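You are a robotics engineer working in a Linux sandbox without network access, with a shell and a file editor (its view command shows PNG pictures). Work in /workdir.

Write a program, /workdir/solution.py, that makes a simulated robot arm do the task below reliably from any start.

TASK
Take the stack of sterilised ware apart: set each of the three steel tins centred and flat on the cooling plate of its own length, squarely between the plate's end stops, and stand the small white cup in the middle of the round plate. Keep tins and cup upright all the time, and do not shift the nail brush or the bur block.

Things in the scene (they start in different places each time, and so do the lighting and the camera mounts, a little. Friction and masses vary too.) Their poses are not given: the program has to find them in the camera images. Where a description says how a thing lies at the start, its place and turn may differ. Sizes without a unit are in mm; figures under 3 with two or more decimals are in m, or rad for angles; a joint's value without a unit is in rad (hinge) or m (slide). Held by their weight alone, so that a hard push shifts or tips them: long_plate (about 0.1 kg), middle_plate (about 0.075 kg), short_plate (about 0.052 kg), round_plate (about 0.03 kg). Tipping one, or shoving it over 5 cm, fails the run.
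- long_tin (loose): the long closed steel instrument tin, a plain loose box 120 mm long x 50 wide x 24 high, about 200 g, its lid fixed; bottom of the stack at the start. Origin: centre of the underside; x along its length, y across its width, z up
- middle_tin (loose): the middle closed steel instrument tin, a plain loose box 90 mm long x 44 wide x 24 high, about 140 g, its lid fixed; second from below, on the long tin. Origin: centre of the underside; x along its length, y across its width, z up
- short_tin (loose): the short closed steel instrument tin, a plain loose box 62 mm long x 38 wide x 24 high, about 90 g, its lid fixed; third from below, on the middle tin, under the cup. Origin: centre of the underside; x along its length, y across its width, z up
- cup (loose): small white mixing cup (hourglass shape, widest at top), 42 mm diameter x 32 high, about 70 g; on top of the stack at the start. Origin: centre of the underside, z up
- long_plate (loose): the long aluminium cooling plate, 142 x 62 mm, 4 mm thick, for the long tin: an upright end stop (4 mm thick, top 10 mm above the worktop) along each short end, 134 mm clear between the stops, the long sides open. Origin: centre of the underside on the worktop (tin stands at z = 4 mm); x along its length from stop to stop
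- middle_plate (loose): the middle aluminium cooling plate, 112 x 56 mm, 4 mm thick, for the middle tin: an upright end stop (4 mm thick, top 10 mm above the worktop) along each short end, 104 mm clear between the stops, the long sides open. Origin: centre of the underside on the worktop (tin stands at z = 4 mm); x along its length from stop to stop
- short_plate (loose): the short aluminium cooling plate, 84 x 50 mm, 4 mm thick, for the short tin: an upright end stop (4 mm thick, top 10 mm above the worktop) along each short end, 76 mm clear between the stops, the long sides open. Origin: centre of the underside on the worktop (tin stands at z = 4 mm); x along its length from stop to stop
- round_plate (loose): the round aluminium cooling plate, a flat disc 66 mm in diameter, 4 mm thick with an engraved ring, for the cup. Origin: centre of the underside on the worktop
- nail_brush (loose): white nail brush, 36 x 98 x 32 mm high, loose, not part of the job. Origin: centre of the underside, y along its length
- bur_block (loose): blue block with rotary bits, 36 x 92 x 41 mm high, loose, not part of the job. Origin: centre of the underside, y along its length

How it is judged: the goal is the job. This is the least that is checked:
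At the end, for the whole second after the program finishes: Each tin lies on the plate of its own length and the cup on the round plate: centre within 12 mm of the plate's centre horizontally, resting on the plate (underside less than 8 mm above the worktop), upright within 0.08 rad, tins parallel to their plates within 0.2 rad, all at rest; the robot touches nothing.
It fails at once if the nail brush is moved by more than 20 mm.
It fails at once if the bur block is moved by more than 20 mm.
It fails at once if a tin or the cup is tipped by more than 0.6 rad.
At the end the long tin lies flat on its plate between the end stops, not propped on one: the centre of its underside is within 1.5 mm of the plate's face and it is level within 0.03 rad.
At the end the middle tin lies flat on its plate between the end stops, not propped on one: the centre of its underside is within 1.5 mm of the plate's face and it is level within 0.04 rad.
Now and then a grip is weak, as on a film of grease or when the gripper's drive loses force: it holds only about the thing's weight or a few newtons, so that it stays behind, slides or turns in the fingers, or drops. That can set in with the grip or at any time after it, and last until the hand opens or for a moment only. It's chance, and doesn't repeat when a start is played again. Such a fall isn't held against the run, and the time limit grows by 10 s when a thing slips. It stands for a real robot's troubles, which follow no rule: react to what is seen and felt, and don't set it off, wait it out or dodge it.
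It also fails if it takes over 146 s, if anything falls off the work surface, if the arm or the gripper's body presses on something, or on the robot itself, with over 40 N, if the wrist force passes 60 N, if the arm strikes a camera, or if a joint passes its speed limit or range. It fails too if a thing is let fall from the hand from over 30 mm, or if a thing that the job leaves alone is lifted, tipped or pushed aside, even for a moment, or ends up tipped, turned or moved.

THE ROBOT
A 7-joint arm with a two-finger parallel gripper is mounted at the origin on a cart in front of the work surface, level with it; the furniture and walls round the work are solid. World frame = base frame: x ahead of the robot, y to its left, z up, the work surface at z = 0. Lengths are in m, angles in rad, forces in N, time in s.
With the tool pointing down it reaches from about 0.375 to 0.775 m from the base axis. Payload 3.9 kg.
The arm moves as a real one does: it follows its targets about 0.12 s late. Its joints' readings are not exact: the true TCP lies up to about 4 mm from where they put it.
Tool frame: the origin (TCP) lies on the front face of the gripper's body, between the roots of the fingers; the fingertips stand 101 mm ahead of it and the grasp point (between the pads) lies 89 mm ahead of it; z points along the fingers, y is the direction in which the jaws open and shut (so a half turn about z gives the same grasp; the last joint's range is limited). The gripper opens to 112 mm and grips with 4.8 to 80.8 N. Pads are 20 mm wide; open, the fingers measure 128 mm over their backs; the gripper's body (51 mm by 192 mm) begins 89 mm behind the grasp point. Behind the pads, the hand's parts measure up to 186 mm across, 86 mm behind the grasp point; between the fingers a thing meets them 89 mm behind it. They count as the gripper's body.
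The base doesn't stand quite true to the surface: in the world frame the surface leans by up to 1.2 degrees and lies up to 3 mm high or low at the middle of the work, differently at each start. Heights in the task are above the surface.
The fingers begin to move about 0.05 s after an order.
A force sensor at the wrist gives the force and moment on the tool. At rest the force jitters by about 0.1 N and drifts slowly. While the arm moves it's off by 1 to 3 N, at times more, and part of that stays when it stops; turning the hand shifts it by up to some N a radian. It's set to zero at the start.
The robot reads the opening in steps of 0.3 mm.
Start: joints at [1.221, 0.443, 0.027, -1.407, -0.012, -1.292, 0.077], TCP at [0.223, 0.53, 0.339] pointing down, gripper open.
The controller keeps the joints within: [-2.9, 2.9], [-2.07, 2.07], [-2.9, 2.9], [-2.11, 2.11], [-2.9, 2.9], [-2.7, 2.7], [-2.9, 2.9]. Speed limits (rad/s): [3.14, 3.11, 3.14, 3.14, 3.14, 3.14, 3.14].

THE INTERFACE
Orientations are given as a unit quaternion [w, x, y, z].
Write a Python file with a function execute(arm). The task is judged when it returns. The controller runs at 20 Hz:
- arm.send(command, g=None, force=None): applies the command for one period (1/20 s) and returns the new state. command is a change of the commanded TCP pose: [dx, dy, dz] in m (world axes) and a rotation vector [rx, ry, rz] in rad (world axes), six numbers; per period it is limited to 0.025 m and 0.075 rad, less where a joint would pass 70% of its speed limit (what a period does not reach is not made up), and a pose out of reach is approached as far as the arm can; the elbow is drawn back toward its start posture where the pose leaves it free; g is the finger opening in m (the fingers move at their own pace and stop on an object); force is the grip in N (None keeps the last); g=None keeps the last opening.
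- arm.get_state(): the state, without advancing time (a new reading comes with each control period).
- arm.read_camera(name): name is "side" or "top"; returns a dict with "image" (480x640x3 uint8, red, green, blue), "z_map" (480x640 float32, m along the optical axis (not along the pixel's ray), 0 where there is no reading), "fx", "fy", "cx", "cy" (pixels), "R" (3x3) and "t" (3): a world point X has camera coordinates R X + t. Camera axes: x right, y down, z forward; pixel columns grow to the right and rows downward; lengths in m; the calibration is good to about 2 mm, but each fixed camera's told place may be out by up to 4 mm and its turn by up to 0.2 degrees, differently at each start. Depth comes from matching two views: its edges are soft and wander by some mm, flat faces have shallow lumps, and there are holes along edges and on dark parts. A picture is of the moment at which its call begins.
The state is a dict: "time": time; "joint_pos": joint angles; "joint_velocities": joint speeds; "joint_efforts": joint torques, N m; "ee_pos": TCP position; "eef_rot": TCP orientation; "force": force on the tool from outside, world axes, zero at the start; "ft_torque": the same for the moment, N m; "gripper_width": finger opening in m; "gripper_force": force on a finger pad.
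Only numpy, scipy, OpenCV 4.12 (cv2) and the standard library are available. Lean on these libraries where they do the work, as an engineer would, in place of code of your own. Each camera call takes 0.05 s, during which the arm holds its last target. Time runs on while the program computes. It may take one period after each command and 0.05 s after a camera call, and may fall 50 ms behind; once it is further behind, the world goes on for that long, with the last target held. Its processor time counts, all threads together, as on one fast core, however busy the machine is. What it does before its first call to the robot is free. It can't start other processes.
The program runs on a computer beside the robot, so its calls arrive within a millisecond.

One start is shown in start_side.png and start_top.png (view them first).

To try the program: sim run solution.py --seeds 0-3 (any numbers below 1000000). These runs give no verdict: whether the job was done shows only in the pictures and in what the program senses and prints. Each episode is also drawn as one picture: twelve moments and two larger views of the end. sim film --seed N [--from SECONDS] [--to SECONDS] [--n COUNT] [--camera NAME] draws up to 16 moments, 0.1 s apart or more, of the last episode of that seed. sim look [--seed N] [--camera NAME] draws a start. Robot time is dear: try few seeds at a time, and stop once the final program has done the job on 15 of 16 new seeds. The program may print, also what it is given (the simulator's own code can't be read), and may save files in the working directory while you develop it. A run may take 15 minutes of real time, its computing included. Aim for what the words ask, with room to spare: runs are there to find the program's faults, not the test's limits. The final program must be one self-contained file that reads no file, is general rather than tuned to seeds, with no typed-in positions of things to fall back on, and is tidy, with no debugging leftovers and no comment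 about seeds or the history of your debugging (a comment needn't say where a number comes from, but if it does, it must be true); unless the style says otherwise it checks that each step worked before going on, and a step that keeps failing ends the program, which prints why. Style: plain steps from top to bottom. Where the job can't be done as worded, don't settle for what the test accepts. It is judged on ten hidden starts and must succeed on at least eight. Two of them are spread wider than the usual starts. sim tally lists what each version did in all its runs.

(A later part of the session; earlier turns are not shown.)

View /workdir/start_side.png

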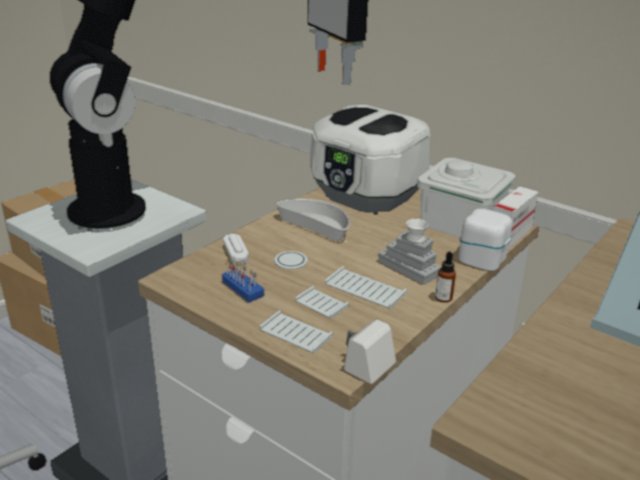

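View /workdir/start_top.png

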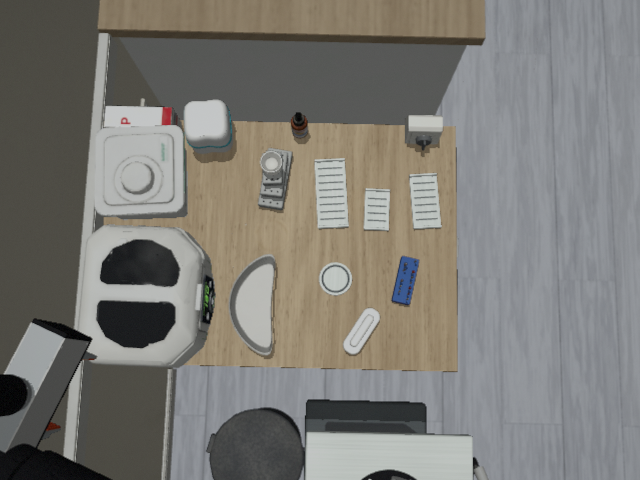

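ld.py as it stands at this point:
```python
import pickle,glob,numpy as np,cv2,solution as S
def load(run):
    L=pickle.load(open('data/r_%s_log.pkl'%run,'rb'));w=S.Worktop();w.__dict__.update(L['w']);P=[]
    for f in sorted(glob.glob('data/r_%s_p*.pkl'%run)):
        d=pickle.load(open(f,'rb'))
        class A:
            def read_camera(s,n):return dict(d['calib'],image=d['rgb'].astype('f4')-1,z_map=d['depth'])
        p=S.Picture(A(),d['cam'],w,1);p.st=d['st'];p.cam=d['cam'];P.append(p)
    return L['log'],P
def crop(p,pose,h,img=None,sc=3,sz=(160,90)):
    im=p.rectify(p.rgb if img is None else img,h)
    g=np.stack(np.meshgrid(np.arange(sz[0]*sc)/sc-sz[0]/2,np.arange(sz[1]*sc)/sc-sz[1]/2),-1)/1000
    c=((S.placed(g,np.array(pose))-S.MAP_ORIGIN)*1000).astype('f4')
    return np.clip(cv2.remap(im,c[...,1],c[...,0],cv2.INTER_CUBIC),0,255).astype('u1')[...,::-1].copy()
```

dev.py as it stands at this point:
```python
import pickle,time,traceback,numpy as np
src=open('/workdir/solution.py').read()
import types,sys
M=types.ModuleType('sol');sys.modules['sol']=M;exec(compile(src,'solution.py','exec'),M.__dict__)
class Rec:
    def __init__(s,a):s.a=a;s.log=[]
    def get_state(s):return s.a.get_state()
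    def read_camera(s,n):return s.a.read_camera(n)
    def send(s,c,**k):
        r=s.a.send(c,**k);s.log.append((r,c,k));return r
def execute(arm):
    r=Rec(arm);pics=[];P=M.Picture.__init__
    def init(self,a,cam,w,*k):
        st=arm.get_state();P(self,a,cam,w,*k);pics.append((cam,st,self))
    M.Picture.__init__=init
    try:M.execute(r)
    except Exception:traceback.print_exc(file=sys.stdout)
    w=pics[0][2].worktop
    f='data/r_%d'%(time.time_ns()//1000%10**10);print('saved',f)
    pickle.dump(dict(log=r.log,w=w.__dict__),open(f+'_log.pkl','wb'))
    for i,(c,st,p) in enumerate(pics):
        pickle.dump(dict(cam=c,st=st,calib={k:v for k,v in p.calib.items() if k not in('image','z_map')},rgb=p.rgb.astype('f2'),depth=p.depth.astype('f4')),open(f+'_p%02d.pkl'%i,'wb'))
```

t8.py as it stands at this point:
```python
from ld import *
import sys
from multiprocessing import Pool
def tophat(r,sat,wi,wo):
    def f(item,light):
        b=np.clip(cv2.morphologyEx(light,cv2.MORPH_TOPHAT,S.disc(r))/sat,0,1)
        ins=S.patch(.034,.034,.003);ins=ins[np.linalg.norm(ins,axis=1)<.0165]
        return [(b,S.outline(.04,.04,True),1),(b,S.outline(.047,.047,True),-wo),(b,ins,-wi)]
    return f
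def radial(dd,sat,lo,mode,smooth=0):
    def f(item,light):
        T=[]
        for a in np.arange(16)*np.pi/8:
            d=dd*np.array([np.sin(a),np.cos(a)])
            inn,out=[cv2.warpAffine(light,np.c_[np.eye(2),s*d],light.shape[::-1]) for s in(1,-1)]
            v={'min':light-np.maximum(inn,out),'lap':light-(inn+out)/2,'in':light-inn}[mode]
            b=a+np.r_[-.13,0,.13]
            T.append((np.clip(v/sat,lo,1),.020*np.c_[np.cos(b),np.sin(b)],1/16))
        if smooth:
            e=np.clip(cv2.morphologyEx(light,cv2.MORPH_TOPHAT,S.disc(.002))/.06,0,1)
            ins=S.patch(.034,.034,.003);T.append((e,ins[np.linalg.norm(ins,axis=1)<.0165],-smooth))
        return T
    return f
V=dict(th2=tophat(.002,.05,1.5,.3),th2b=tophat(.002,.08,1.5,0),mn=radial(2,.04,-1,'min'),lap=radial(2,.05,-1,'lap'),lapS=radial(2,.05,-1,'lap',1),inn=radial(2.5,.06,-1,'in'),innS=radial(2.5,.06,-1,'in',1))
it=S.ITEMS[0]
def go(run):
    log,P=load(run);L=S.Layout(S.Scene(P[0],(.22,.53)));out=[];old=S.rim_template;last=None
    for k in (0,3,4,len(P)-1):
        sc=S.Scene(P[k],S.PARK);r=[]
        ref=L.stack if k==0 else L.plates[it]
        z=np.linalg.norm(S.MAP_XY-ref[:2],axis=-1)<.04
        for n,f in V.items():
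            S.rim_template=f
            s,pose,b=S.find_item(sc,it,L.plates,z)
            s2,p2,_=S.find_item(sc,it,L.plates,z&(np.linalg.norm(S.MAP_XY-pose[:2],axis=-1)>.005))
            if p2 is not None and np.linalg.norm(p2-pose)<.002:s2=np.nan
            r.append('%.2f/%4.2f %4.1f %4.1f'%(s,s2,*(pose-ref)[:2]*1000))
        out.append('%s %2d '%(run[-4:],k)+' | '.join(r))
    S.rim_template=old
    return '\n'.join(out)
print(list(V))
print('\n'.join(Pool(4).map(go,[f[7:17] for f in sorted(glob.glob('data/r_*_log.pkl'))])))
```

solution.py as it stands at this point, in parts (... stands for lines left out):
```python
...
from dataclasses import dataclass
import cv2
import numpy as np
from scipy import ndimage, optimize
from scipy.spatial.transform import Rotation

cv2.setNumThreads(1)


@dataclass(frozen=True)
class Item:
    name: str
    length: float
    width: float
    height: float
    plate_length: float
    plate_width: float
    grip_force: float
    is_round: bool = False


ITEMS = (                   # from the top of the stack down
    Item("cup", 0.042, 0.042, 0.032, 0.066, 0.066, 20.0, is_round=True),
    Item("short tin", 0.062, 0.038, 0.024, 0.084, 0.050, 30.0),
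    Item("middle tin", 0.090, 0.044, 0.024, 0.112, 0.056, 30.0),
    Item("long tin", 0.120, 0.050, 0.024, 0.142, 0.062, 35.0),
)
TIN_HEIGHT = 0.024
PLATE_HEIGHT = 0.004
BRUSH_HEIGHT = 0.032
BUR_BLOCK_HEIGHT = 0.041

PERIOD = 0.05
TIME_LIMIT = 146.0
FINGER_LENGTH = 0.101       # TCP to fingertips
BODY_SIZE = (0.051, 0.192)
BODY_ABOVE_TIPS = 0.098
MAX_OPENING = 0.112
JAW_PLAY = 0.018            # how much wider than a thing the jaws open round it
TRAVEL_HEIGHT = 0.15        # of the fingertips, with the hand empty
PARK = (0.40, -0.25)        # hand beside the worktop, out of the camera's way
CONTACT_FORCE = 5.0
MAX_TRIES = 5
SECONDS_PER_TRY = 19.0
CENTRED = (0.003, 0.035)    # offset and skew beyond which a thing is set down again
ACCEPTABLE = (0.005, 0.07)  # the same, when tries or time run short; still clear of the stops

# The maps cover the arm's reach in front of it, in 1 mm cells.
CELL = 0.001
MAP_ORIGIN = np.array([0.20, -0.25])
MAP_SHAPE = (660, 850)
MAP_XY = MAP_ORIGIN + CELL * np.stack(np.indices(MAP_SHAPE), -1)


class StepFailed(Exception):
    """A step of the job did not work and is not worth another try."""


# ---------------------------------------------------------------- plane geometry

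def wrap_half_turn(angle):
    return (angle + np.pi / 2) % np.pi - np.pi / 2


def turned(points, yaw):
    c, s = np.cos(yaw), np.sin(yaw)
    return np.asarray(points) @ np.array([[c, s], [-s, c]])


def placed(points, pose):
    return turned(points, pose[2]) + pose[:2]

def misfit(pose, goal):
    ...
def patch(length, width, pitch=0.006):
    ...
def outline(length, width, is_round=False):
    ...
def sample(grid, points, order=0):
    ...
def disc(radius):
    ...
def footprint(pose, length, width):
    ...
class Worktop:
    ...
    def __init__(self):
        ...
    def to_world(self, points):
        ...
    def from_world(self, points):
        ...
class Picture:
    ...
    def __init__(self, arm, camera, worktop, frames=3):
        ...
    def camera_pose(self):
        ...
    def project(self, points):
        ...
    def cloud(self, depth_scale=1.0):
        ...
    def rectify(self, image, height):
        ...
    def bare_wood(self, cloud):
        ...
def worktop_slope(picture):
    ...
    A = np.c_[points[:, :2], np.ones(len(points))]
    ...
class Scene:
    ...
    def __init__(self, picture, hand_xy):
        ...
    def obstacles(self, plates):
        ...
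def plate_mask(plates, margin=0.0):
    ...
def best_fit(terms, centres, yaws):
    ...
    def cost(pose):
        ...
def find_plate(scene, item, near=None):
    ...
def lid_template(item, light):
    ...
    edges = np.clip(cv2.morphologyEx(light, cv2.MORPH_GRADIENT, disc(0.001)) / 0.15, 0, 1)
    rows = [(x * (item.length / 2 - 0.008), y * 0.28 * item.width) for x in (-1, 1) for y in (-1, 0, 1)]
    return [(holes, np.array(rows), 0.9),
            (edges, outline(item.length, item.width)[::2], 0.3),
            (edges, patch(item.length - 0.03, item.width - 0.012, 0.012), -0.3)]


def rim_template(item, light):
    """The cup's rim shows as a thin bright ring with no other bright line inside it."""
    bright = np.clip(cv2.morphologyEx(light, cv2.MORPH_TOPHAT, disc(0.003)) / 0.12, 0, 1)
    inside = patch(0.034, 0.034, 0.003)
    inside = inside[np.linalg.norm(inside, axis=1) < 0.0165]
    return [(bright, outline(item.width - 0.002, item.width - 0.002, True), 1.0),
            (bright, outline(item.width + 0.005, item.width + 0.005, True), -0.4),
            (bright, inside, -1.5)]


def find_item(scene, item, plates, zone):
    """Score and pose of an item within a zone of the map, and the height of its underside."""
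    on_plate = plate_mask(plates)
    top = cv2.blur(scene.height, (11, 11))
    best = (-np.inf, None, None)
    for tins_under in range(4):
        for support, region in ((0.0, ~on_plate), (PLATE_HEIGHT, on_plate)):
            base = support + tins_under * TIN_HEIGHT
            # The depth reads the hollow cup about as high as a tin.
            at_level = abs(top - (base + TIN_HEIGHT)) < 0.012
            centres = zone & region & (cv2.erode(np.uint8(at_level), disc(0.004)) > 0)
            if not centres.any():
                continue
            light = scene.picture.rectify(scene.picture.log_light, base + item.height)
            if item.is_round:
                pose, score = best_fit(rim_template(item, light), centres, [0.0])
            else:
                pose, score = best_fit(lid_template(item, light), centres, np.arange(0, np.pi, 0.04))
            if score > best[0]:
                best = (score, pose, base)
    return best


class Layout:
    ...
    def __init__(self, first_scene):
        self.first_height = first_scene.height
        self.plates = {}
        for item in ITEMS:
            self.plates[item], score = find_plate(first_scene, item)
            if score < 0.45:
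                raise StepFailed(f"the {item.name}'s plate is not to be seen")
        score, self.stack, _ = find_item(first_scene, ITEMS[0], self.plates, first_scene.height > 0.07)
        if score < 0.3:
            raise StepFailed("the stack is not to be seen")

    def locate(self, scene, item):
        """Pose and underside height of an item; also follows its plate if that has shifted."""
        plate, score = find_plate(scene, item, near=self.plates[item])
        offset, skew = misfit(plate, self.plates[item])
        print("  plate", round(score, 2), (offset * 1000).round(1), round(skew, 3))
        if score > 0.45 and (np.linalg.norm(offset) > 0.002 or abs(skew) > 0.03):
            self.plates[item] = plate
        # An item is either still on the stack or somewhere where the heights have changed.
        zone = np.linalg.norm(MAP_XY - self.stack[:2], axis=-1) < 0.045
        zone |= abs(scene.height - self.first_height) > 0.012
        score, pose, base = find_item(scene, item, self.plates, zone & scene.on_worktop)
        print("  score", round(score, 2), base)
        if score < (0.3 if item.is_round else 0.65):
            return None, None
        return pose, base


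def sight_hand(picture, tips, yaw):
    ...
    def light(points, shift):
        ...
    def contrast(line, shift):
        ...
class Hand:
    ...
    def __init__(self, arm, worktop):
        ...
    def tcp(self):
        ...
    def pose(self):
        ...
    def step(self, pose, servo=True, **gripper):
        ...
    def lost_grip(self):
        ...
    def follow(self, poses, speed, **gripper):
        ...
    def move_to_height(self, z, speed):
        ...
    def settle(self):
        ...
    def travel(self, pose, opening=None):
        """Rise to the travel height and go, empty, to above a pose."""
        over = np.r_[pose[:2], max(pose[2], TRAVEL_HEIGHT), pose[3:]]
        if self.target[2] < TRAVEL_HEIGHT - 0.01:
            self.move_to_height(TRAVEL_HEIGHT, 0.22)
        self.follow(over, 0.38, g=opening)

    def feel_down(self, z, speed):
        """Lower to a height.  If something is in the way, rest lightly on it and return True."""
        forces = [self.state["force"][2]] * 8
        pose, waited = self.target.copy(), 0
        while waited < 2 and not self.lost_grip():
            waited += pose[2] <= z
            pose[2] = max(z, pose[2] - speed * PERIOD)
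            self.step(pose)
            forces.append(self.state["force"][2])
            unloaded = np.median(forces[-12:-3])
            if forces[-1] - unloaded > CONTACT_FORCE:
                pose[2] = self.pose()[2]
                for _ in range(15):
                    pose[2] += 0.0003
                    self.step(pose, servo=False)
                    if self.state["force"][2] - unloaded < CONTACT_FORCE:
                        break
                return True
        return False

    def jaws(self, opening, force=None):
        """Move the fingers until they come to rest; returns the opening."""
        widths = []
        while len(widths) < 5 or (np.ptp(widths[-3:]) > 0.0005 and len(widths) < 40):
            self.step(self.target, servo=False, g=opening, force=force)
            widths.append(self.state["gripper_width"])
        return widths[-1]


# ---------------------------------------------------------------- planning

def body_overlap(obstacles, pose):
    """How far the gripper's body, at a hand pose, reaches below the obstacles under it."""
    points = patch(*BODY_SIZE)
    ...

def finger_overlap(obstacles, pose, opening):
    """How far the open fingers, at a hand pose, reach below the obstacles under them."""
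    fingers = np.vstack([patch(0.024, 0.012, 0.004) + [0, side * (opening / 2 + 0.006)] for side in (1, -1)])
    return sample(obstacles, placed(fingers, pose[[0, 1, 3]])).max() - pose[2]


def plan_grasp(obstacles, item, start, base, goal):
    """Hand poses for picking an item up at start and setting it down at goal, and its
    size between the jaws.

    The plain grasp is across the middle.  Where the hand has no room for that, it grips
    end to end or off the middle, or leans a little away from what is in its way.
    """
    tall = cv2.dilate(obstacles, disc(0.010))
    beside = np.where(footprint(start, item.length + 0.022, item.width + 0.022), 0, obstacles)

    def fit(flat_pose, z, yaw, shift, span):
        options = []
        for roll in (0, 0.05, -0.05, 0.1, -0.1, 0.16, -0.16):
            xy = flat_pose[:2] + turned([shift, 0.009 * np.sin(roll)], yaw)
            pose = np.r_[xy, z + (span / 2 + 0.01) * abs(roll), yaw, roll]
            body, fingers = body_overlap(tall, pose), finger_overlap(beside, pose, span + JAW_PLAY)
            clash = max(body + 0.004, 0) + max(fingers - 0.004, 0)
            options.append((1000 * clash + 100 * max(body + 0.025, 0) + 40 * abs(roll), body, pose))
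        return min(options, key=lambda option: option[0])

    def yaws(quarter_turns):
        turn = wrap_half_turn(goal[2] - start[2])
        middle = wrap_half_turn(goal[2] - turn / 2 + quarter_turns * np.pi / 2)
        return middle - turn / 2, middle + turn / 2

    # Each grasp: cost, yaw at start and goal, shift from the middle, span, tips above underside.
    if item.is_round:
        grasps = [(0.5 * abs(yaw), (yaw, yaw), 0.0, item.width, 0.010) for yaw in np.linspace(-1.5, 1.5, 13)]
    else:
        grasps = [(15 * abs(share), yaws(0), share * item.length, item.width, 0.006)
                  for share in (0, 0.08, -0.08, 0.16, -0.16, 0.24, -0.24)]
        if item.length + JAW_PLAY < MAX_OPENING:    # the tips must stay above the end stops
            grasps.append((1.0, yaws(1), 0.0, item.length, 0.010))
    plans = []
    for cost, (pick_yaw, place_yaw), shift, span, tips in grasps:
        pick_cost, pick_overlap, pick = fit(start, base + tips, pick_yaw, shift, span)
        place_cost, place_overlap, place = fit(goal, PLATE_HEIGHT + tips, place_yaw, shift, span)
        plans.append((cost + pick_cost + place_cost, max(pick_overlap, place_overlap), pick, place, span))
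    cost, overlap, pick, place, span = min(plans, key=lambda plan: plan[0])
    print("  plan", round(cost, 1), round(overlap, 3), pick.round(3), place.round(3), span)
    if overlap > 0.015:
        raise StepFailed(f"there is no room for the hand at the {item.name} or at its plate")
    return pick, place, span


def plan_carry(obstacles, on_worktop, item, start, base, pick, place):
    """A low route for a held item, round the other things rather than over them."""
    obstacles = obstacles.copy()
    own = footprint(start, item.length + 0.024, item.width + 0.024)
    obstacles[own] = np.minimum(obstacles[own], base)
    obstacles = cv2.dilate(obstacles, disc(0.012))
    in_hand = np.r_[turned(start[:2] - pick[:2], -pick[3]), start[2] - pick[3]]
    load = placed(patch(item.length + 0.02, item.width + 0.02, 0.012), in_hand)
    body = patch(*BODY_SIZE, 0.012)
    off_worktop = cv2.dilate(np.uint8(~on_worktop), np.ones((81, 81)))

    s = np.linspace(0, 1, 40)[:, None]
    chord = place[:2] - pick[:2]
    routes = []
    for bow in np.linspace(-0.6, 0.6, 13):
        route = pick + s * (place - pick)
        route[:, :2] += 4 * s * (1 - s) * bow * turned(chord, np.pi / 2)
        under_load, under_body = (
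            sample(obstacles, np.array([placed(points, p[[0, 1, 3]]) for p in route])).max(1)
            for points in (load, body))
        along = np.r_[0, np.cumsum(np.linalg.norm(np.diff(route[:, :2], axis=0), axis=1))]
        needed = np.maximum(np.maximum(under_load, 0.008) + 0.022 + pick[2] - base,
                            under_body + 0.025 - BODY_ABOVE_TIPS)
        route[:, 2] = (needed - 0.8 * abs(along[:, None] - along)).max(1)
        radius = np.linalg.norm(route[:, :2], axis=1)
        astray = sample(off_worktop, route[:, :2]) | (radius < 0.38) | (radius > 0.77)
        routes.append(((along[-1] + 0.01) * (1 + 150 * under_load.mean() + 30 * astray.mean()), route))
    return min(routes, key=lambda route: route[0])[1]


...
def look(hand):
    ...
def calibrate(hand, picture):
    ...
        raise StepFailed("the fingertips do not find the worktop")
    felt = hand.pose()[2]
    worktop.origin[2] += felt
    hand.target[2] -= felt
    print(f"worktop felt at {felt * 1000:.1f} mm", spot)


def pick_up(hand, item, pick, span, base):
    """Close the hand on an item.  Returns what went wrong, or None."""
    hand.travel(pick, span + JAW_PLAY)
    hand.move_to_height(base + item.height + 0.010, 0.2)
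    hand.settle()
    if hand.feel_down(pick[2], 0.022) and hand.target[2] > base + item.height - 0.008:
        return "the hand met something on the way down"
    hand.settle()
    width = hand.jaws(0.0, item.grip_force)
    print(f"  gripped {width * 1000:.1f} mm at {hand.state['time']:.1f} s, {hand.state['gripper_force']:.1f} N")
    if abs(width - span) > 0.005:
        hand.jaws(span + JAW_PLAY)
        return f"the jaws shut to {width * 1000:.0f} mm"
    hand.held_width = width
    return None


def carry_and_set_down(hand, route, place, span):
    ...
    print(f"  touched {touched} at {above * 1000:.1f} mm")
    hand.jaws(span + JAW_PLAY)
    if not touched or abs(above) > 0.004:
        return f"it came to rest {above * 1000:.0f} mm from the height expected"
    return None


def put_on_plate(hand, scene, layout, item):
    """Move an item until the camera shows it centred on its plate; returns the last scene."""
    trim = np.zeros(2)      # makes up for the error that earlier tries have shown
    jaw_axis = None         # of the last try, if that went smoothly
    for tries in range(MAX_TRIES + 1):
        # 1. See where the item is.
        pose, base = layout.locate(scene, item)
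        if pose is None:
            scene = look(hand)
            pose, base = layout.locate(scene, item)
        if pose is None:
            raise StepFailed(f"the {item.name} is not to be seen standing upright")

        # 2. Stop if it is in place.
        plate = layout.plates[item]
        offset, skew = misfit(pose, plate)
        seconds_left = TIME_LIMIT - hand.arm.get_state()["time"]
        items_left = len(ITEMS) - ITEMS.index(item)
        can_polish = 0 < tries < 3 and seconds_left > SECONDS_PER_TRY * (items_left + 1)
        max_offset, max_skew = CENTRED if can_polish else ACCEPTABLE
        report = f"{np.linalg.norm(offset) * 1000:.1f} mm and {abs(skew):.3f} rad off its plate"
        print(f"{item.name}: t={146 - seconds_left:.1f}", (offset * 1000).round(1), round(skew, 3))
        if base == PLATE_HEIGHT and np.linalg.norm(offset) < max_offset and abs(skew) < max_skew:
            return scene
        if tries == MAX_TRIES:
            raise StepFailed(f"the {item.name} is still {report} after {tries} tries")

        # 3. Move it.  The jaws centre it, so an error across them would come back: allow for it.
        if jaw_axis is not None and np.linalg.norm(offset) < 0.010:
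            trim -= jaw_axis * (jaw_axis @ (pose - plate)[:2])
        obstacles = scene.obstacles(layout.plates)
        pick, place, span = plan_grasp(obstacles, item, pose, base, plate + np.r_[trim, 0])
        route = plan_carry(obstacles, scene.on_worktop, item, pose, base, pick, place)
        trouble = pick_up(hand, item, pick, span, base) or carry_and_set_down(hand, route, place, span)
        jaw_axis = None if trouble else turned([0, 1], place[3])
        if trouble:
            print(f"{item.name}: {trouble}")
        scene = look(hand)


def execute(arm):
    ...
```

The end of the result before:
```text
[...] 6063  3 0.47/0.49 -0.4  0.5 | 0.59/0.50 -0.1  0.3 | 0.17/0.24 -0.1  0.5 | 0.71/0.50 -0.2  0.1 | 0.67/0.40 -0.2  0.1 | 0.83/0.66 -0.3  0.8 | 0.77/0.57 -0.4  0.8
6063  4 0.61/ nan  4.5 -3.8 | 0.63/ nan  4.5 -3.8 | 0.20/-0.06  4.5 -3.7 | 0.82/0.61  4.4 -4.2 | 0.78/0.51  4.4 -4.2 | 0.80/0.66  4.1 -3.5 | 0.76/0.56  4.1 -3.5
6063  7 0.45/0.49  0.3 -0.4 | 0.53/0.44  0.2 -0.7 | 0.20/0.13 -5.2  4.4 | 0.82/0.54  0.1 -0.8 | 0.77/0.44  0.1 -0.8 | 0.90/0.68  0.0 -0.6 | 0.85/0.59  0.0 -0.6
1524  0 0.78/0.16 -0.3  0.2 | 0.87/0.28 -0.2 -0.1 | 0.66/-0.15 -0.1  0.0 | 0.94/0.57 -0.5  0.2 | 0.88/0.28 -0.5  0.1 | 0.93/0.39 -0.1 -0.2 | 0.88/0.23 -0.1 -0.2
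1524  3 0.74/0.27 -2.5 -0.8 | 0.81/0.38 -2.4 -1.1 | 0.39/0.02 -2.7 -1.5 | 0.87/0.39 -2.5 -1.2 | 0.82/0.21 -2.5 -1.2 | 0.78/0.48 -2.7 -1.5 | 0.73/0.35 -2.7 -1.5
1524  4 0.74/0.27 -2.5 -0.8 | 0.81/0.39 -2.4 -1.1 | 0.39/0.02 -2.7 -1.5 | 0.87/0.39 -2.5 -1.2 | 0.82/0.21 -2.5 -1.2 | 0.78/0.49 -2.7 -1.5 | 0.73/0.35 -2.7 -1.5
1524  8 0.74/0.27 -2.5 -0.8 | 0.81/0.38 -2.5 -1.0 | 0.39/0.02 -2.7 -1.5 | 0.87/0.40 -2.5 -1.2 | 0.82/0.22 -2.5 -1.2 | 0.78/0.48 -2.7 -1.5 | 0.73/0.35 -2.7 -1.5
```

```bash
cd /workdir; cat > ed.py <<'E'
class Ed:
    def __init__(s):s.s=open('solution.py').read()
    def rep(s,a,b):
        assert s.s.count(a)==1,(s.s.count(a),a)
        s.s=s.s.replace(a,b)
    def between(s,a,b,new):
        i=s.s.index(a);j=s.s.index(b,i) if b else len(s.s)
        s.s=s.s[:i]+new+s.s[j:]
    def save(s):open('solution.py','w').write(s.s)
E
python3 - <<'E'
from ed import Ed
e=Ed()
e.between('def rim_template','def find_item','''def rim_template(item, light):
    """The cup's rim is a thin ring, brighter than what lies to either side, with no
    other bright line inside it."""
    radius, terms = item.width / 2 - 0.001, []
    for angle in np.arange(8) * np.pi / 8:
        step = 2 * np.array([np.sin(angle), np.cos(angle)])
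        sides = [cv2.warpAffine(light, np.c_[np.eye(2), sign * step], MAP_SHAPE[::-1]) for sign in (1, -1)]
        ridge = np.clip((light - (sides[0] + sides[1]) / 2) / 0.05, -1, 1)
        arc = angle + np.array([-0.13, 0, 0.13])
        points = radius * np.c_[np.cos(arc), np.sin(arc)]
        terms.append((ridge, np.r_[points, -points], 1 / 8))
    lines = np.clip(cv2.morphologyEx(light, cv2.MORPH_TOPHAT, disc(0.002)) / 0.06, 0, 1)
    inside = patch(item.width, item.width, 0.003)
    return terms + [(lines, inside[np.linalg.norm(inside, axis=1) < radius - 0.0035], -1.0)]


''')
e.rep("if score < 0.3:","if score < MIN_RIM_SCORE:")
e.rep("(0.3 if item.is_round else 0.65)","(MIN_RIM_SCORE if item.is_round else MIN_LID_SCORE)")
e.rep("if score < 0.45:","if score < MIN_PLATE_SCORE:")
e.rep("if score > 0.45 and","if score > MIN_PLATE_SCORE and")
e.rep("# The maps cover","""# A perfect match of a template scores about 1.
MIN_PLATE_SCORE = 0.45
MIN_RIM_SCORE = 0.5
MIN_LID_SCORE = 0.65

# The maps cover""")
e.between('    def feel_down','    def jaws','''    def feel_down(self, z, speed):
        """Lower to a height.  If something is in the way, rest lightly on it and return True."""
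        forces = [self.state["force"]] * 8
        pose, waited = self.target.copy(), 0
        while waited < 2 and not self.lost_grip():
            waited += pose[2] <= z
            pose[2] = max(z, pose[2] - speed * PERIOD)
            self.step(pose)
            forces.append(self.state["force"])
            unloaded = np.median(forces[-12:-3], axis=0)
            if np.linalg.norm(forces[-1] - unloaded) > CONTACT_FORCE:
                pose[2] = self.pose()[2]
                for _ in range(15):
                    pose[2] += 0.0003
                    self.step(pose, servo=False)
                    if self.state["force"][2] - unloaded[2] < CONTACT_FORCE:
                        break
                return True
        return False

    def lower(self, z, feel_from, crowded_below):
        """Lower to a height: briskly at first, by feel from feel_from on, and slower
        still if the body has to pass something tall.  Returns True on contact."""
        crowded = crowded_below > z
        self.move_to_height(min(self.target[2], max(feel_from, crowded_below)), 0.15)
        self.settle()
        return self.feel_down(z, 0.013 if crowded else 0.02)

''')
e.between('def plan_grasp','def plan_carry','''@dataclass
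class Grasp:
    pick: np.ndarray        # hand poses
    place: np.ndarray
    span: float             # the item's size between the jaws
    pick_crowded_below: float   # fingertip heights below which the body is beside something tall
    place_crowded_below: float


def plan_grasp(obstacles, item, start, base, goal, extra_margin):
    """How to pick an item up at start and set it down at goal.

    The plain grasp is across the middle.  Where the hand has no room for that, it grips
    end to end or off the middle, or leans a little away from what is in its way.
    """
    # The nearer the body comes to something tall, the more it costs.
    grown = [(cv2.dilate(obstacles, disc(margin + extra_margin)), weight)
             for margin, weight in ((0.008, 1000), (0.016, 400), (0.024, 200), (0.032, 75))]
    beside = np.where(footprint(start, item.length + 0.022, item.width + 0.022), 0, obstacles)

    def hand_pose(flat_pose, floor, yaw, shift, span, tips):
        options = []
        for roll in (0, 0.05, -0.05, 0.1, -0.1, 0.16, -0.16, 0.21, -0.21):
            xy = flat_pose[:2] + turned([shift, 0.006 * np.sin(roll)], yaw)
            pose = np.r_[xy, floor + tips + (span / 2 + 0.005) * abs(roll), yaw, roll]
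            cost = 40 * abs(roll) + 1000 * max(finger_overlap(beside, pose, span + JAW_PLAY) - 0.004, 0)
            cost += sum(weight * np.clip(body_overlap(heights, pose) + 0.004, 0, 0.02) for heights, weight in grown)
            options.append((cost, pose))
        return min(options, key=lambda option: option[0])

    def yaws(quarter_turns):
        turn = wrap_half_turn(goal[2] - start[2])
        middle = wrap_half_turn(goal[2] - turn / 2 + quarter_turns * np.pi / 2)
        return middle - turn / 2, middle + turn / 2

    # Each choice: cost, yaw at start and goal, shift from the middle, span, tips above underside.
    if item.is_round:
        choices = [(0.5 * abs(yaw), (yaw, yaw), 0.0, item.width, 0.010) for yaw in np.linspace(-1.5, 1.5, 13)]
    else:
        choices = [(15 * abs(share), yaws(0), share * item.length, item.width, 0.006)
                   for share in (0, 0.08, -0.08, 0.16, -0.16, 0.24, -0.24)]
        if item.length + JAW_PLAY < MAX_OPENING:    # the tips must stay above the end stops
            choices.append((2.0, yaws(1), 0.0, item.length, 0.010))
    plans = []
    for cost, (pick_yaw, place_yaw), shift, span, tips in choices:
        pick_cost, pick = hand_pose(start, base, pick_yaw, shift, span, tips)
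        place_cost, place = hand_pose(goal, PLATE_HEIGHT, place_yaw, shift, span, tips)
        plans.append((cost + pick_cost + place_cost, pick, place, span))
    cost, pick, place, span = min(plans, key=lambda plan: plan[0])

    grip_height = max(pick[2] - base, place[2] - PLATE_HEIGHT)
    pick[2], place[2] = base + grip_height, PLATE_HEIGHT + grip_height
    print("  plan", round(cost, 1), pick.round(3), place.round(3), span, [[round(body_overlap(h, p), 3) for h, _ in grown] for p in (pick, place)])
    return Grasp(pick, place, span, *(p[2] + body_overlap(grown[-1][0], p) + 0.008 for p in (pick, place)))


''')
e.rep('''    obstacles = cv2.dilate(obstacles, disc(0.012))
''','''    near_load, near_body = (cv2.dilate(obstacles, disc(margin)) for margin in (0.008, 0.028))
''')
e.rep('''            sample(obstacles, np.array([placed(points, p[[0, 1, 3]]) for p in route])).max(1)
            for points in (load, body))''','''            sample(heights, np.array([placed(points, p[[0, 1, 3]]) for p in route])).max(1)
            for heights, points in ((near_load, load), (near_body, body)))''')
e.rep("under_body + 0.025 - BODY","under_body + 0.02 + 0.1 * abs(route[:, 4]) - BODY")
e.between('def pick_up','def put_on_plate','''def pick_up(hand, item, grasp, base):
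    """Close the hand on an item.  Returns what went wrong, or None."""
    top = base + item.height
    hand.travel(grasp.pick, grasp.span + JAW_PLAY)
    if hand.lower(grasp.pick[2], top + 0.008, grasp.pick_crowded_below):
        if hand.target[2] > grasp.pick[2] + 0.005:
            return BLOCKED
    hand.settle()
    width = hand.jaws(0.0, item.grip_force)
    print(f"  gripped {width * 1000:.1f} mm at {hand.state['time']:.1f} s, {hand.state['gripper_force']:.1f} N")
    if abs(width - grasp.span) > 0.005:
        hand.jaws(grasp.span + JAW_PLAY)
        return f"the jaws shut to {width * 1000:.0f} mm"
    hand.held_width = width
    return None


def carry_and_set_down(hand, grasp, route):
    """Take the held item to its plate and let go.  Returns what went wrong, or None."""
    z, touched = grasp.place[2], False
    if hand.move_to_height(route[0, 2], 0.1) and hand.follow(route, 0.2):
        touched = hand.lower(z + 0.003, z + 0.024, grasp.place_crowded_below) or hand.feel_down(z - 0.005, 0.008)
    lost, hand.held_width = hand.lost_grip(), None
    if lost:
        return "it slipped out of the hand"
    above = hand.pose()[2] - z
    print(f"  touched {touched} at {above * 1000:.1f} mm")
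    if above < -0.0025:     # the fingertips may be on the plate, and would drag it
        hand.move_to_height(hand.target[2] + 0.002, 0.02)
    hand.jaws(grasp.span + JAW_PLAY)
    if not touched or abs(above) > 0.004:
        return f"it came to rest {above * 1000:.0f} mm from the height expected"
    return None


''')
e.rep('''class StepFailed''','''BLOCKED = "the hand met something on the way down"


class StepFailed''')
e.rep('''    for tries in range(MAX_TRIES + 1):
''','''    extra_margin = 0.0      # grows when the hand meets something that the maps do not show
    for tries in range(MAX_TRIES + 1):
''')
e.between("        pick, place, span = plan_grasp(","        if trouble:",'''        grasp = plan_grasp(obstacles, item, pose, base, plate + np.r_[trim, 0], extra_margin)
        route = plan_carry(obstacles, scene.on_worktop, item, pose, base, grasp.pick, grasp.place)
        trouble = pick_up(hand, item, grasp, base) or carry_and_set_down(hand, grasp, route)
        jaw_axis = None if trouble else turned([0, 1], grasp.place[3])
        if trouble == BLOCKED:
            extra_margin += 0.008
''')
e.rep('SECONDS_PER_TRY = 19.0','SECONDS_PER_TRY = 17.0')
e.save()
E
cat > t9.py <<'E'
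from ld import *
o=[]
for f in sorted(glob.glob('data/r_*_log.pkl'))[-8:]:
    log,P=load(f[7:17]);p=P[2];w=p.worktop
    class A:
        def get_state(s):return p.st
    h=S.Hand(A(),w).pose();print(S.sight_hand(p,h[:3],h[3]))
    im=crop(p,[*h[:2],h[3]-np.pi/2],h[2]+.21,sc=2,sz=(240,120))
    cv2.rectangle(im,(240-190,120-51),(240+190,120+51),(0,255,0));o.append(im)
o+=[o[0]*0]*(-len(o)%4)
cv2.imwrite('m.png',np.vstack([np.hstack(o[i:i+4]) for i in range(0,len(o),4)]))
E
python3 t9.py;  sim run dev.py --seeds 21,35,45,30 | grep -v "^      plate"
```

View /workdir/m.png

```text
hand seen 0.0, 0.0 mm off; scores 1.16 1.55
[7.12773492e-18 1.56238093e-17]
hand seen 0.0, 0.0 mm off; scores 1.73 0.92
[6.51583823e-18 1.58887342e-17]
hand seen 0.0, 0.0 mm off; scores 1.38 1.58
[8.82135426e-18 1.47340331e-17]
hand seen 0.0, 0.0 mm off; scores 1.16 1.56
[7.12773989e-18 1.56238071e-17]
hand seen 0.0, 0.0 mm off; scores 1.43 0.87
[9.24791602e-18 1.44701096e-17]
hand seen 0.0, 0.0 mm off; scores 1.75 1.38
[9.54691198e-18 1.42746101e-17]
seed 21: ran (77.29 s, 4.79 s of it while the program computed)
  peaks (forces smoothed over 0.04 s; joint_speed as a share of its limit): {'wrist_N': 33.56, 'joint_speed': 0.6}
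  printed:
    hand seen 2.0, 1.5 mm off; scores 1.22 1.16
    worktop felt at 1.9 mm [0.522 0.113]
      score 0.93 0.07200000000000001
    cup: t=9.6 [115.5 264.4] 0.0
      plan 0.0 [0.584 0.307 0.082 0.    0.   ] [0.468 0.042 0.014 0.    0.   ] 0.042 [[np.float64(-0.065), np.float64(-0.062), np.float64(-0.058), np.float64(-0.057)], [np.float64(-0.08), np.float64(-0.071), np.float64(-0.071), np.float64(-0.071)]]
      gripped 40.0 mm at 15.2 s, 19.8 N
      touched True at -0.1 mm
      score 0.89 0.004
    cup: t=24.6 [-2.2 -0.2] 0.0
      score 0.99 0.048
    short tin: t=24.8 [-40.5 253. ] 0.839
      plan 2.0 [ 0.586  0.31   0.058 -0.889  0.   ] [ 0.586  0.053  0.014 -1.728  0.   ] 0.062 [[np.float64(-0.078), np.float64(-0.045), np.float64(-0.04), np.float64(-0.039)], [np.float64(-0.084), np.float64(-0.083), np.float64(-0.083), np.float64(-0.083)]]
      gripped 61.7 mm at 31.3 s, 30.0 N
      touched True at 2.2 mm
      score 1.02 0.004
    short tin: t=40.0 [0.4 0.1] -0.016
      score 0.99 0.024
    middle tin: t=40.2 [  7.7 146.8] 0.739
      plan 2.0 [ 0.588  0.31   0.034 -0.762  0.   ] [ 0.59   0.163  0.014 -1.501  0.   ] 0.09 [[np.float64(-0.023), np.float64(-0.016), np.float64(-0.016), np.float64(-0.013)], [np.float64(-0.097), np.float64(-0.08), np.float64(-0.071), np.float64(-0.071)]]
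      gripped 89.8 mm at 45.8 s, 30.0 N
      touched True at 0.4 mm
      score 1.0 0.004
    middle tin: t=54.2 [ 0.9 -0.2] -0.004
      score 0.94 0.0
    long tin: t=54.3 [-40.2 372.4] 1.102
      plan 7.8 [0.588 0.31  0.008 0.935 0.05 ] [ 0.566 -0.064  0.012 -0.167  0.   ] 0.05 [[np.float64(-0.066), np.float64(-0.003), np.float64(0.052), np.float64(0.07)], [np.float64(-0.088), np.float64(-0.077), np.float64(-0.076), np.float64(-0.076)]]
      gripped 50.0 mm at 65.1 s, 35.0 N
      touched True at 1.7 mm
      score 1.03 0.004
    long tin: t=75.0 [-0.4 -0.6] 0.001
      score 0.89 0.004
    cup: t=75.4 [-2.2 -0.2] 0.0
      score 1.03 0.004
    short tin: t=75.6 [0.4 0.1] -0.016
      score 1.0 0.004
    middle tin: t=75.8 [ 0.9 -0.2] -0.005
      score 1.03 0.004
    long tin: t=75.9 [-0.4 -0.6] 0.001
    Done: the cup and all three tins are on their plates.
    saved data/r_4961062162
seed 35: stopped at 27.89 s: the force at the wrist passed 60 N (27.89 s, 2.02 s of it while the program computed)
  peaks (forces smoothed over 0.04 s; joint_speed as a share of its limit): {'wrist_N': 60.92, 'joint_speed': 0.7}
  printed:
    hand seen -2.5, -0.2 mm off; scores 1.44 0.87
    worktop felt at 1.2 mm [0.55  0.121]
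      score 0.95 0.07200000000000001
    cup: t=9.7 [-96.6 220.7] 0.0
      plan 0.0 [0.409 0.176 0.082 0.    0.   ] [ 0.506 -0.045  0.014  0.     0.   ] 0.042 [[np.float64(-0.082), np.float64(-0.082), np.float64(-0.082), np.float64(-0.082)], [np.float64(-0.112), np.float64(-0.112), np.float64(-0.112), np.float64(-0.112)]]
      gripped 40.0 mm at 15.6 s, 20.0 N
      touched True at 0.8 mm
      score 0.76 0.048
    cup: t=24.4 [351.  641.8] 0.0
      plan 5.9 [0.857 0.597 0.058 0.    0.   ] [ 0.506 -0.045  0.014  0.     0.   ] 0.042 [[np.float64(-0.009), np.float64(0.0), np.float64(0.009), np.float64(0.023)], [np.float64(-0.085), np.float64(-0.085), np.float64(-0.085), np.float64(-0.085)]]
seed 45: ran (72.68 s, 4.68 s of it while the program computed)
  peaks (forces smoothed over 0.04 s; joint_speed as a share of its limit): {'wrist_N': 42.7, 'joint_speed': 0.54}
  printed:
    hand seen 1.5, -4.5 mm off; scores 1.75 1.60
    worktop felt at 2.4 mm [0.471 0.109]
      score 0.93 0.07200000000000001
    cup: t=9.7 [137.1  68. ] 0.0
      plan 0.0 [0.614 0.105 0.082 0.    0.   ] [0.477 0.037 0.014 0.    0.   ] 0.042 [[np.float64(-0.081), np.float64(-0.081), np.float64(-0.081), np.float64(-0.081)], [np.float64(-0.112), np.float64(-0.112), np.float64(-0.112), np.float64(-0.112)]]
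      gripped 39.8 mm at 14.3 s, 19.7 N
      touched True at -1.1 mm
      score 0.82 0.004
    cup: t=23.9 [-0.8 -0.3] 0.0
      score 1.0 0.048
    short tin: t=24.1 [ 85.6 -60. ] 1.04
      plan 0.0 [0.612 0.101 0.054 1.079 0.   ] [0.524 0.158 0.01  0.038 0.   ] 0.038 [[np.float64(-0.076), np.float64(-0.076), np.float64(-0.076), np.float64(-0.076)], [np.float64(-0.075), np.float64(-0.075), np.float64(-0.075), np.float64(-0.049)]]
      gripped 37.7 mm at 29.7 s, 30.0 N
      touched False at -5.1 mm
    short tin: it came to rest -5 mm from the height expected
      score 1.04 0.004
    short tin: t=38.9 [ 0.6 -1.5] 0.009
      score 1.01 0.024
    middle tin: t=39.0 [ -27.  -229.8] 1.079
      plan 3.5 [ 0.613  0.105  0.034 -0.353  0.   ] [ 0.608  0.337  0.014 -1.432  0.   ] 0.09 [[np.float64(-0.078), np.float64(-0.078), np.float64(-0.078), np.float64(-0.078)], [np.float64(-0.015), np.float64(-0.014), np.float64(-0.005), np.float64(0.053)]]
      gripped 89.8 mm at 44.0 s, 30.0 N
      touched True at -0.5 mm
      score 1.07 0.004
    middle tin: t=56.8 [ 0.5 -2.1] 0.008
      score 1.0 0.0
    long tin: t=57.0 [ 71.9 143.9] 1.147
      plan 0.0 [0.612 0.103 0.006 1.268 0.   ] [ 0.559 -0.048  0.01   0.121  0.   ] 0.05 [[np.float64(-0.063), np.float64(-0.063), np.float64(-0.063), np.float64(-0.063)], [np.float64(-0.076), np.float64(-0.076), np.float64(-0.076), np.float64(-0.076)]]
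      gripped 49.7 mm at 62.7 s, 35.0 N
      touched True at 4.1 mm
    long tin: it came to rest 4 mm from the height expected
      score 1.08 0.004
    long tin: t=70.4 [-0.3 -1. ] -0.004
      score 0.82 0.004
    cup: t=70.8 [-0.8 -0.2] 0.0
      score 1.04 0.004
    short tin: t=71.0 [ 0.6 -1.5] 0.009
      score 1.07 0.004
    middle tin: t=71.2 [ 0.5 -2.1] 0.008
      score 1.08 0.004
    long tin: t=71.3 [-0.3 -1. ] -0.004
    Done: the cup and all three tins are on their plates.
    saved data/r_4964766134
seed 30: ran (88.5 s, 5.25 s of it while the program computed)
  peaks (forces smoothed over 0.04 s; joint_speed as a share of its limit): {'wrist_N': 36.27, 'joint_speed': 0.41}
  printed:
    hand seen -6.0, -2.0 mm off; scores 1.71 1.43
    worktop felt at 0.1 mm [0.501 0.118]
      score 0.92 0.07200000000000001
    cup: t=10.0 [ -44.  -215.8] 0.0
      plan 0.0 [ 0.504 -0.055  0.082  0.     0.   ] [0.548 0.161 0.014 0.    0.   ] 0.042 [[np.float64(-0.084), np.float64(-0.084), np.float64(-0.084), np.float64(-0.084)], [np.float64(-0.112), np.float64(-0.112), np.float64(-0.112), np.float64(-0.08)]]
      gripped 39.8 mm at 14.8 s, 19.6 N
      touched True at -0.2 mm
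      score 0.82 0.004
    cup: t=25.0 [ 0.2 -1.3] 0.0
      score 1.06 0.048
    short tin: t=25.2 [  -3.9 -405.4] 1.445
      plan 8.9 [ 0.504 -0.058  0.059  1.287  0.   ] [ 0.571  0.343  0.015 -0.158  0.21 ] 0.038 [[np.float64(-0.085), np.float64(-0.085), np.float64(-0.085), np.float64(-0.085)], [np.float64(-0.006), np.float64(-0.005), np.float64(-0.002), np.float64(-0.001)]]
      gripped 37.7 mm at 30.5 s, 30.0 N
      touched True at 4.9 mm
    short tin: it came to rest 5 mm from the height expected
      score 1.06 0.004
    short tin: t=41.6 [ 0.4 -1.2] 0.005
      score 1.0 0.024
    middle tin: t=41.7 [ -30.2 -124.3] 1.106
      plan 0.0 [ 0.507 -0.056  0.03   1.164  0.   ] [0.53  0.07  0.01  0.058 0.   ] 0.044 [[np.float64(-0.077), np.float64(-0.077), np.float64(-0.077), np.float64(-0.077)], [np.float64(-0.057), np.float64(-0.057), np.float64(-0.057), np.float64(-0.057)]]
      gripped 43.9 mm at 47.4 s, 30.0 N
      touched True at 0.6 mm
      score 1.0 0.004
    middle tin: t=56.0 [-1.  -1.2] 0.001
      score 1.03 0.0
    long tin: t=56.2 [  93.4 -225.4] 1.288
      plan 0.0 [ 0.507 -0.054  0.006  1.322  0.   ] [0.406 0.168 0.01  0.034 0.   ] 0.05 [[np.float64(-0.069), np.float64(-0.069), np.float64(-0.069), np.float64(-0.069)], [np.float64(-0.076), np.float64(-0.076), np.float64(-0.076), np.float64(-0.076)]]
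      gripped 49.7 mm at 62.1 s, 35.0 N
      touched True at 0.5 mm
      score 0.94 0.004
    long tin: t=72.0 [-1.3 -2.9] -0.002
      plan 0.0 [0.405 0.165 0.01  0.032 0.   ] [0.406 0.171 0.01  0.034 0.   ] 0.05 [[np.float64(-0.073), np.float64(-0.073), np.float64(-0.073), np.float64(-0.073)], [np.float64(-0.073), np.float64(-0.073), np.float64(-0.073), np.float64(-0.073)]]
      gripped 49.7 mm at 77.9 s, 35.0 N
      touched True at 0.1 mm
      score 0.97 0.004
    long tin: t=86.2 [-0.3  0.4] 0.004
      score 0.82 0.004
    cup: t=86.6 [ 0.2 -1.3] 0.0
      score 1.06 0.004
    short tin: t=86.8 [ 0.3 -1.2] 0.005
      score 0.99 0.004
    middle tin: t=86.9 [-1.  -1.2] 0.001
      score 0.97 0.004
    long tin: t=87.1 [-0.3  0.4] 0.004
    Done: the cup and all three tins are on their plates.
    saved data/r_4979341053
seed 21 drawn, picture: /workdir/pics/film_24_21.png
seed 30 drawn, picture: /workdir/pics/film_24_30.png
seed 35 drawn, picture: /workdir/pics/film_24_35.png
seed 45 drawn, picture: /workdir/pics/film_24_45.png
4 run
```

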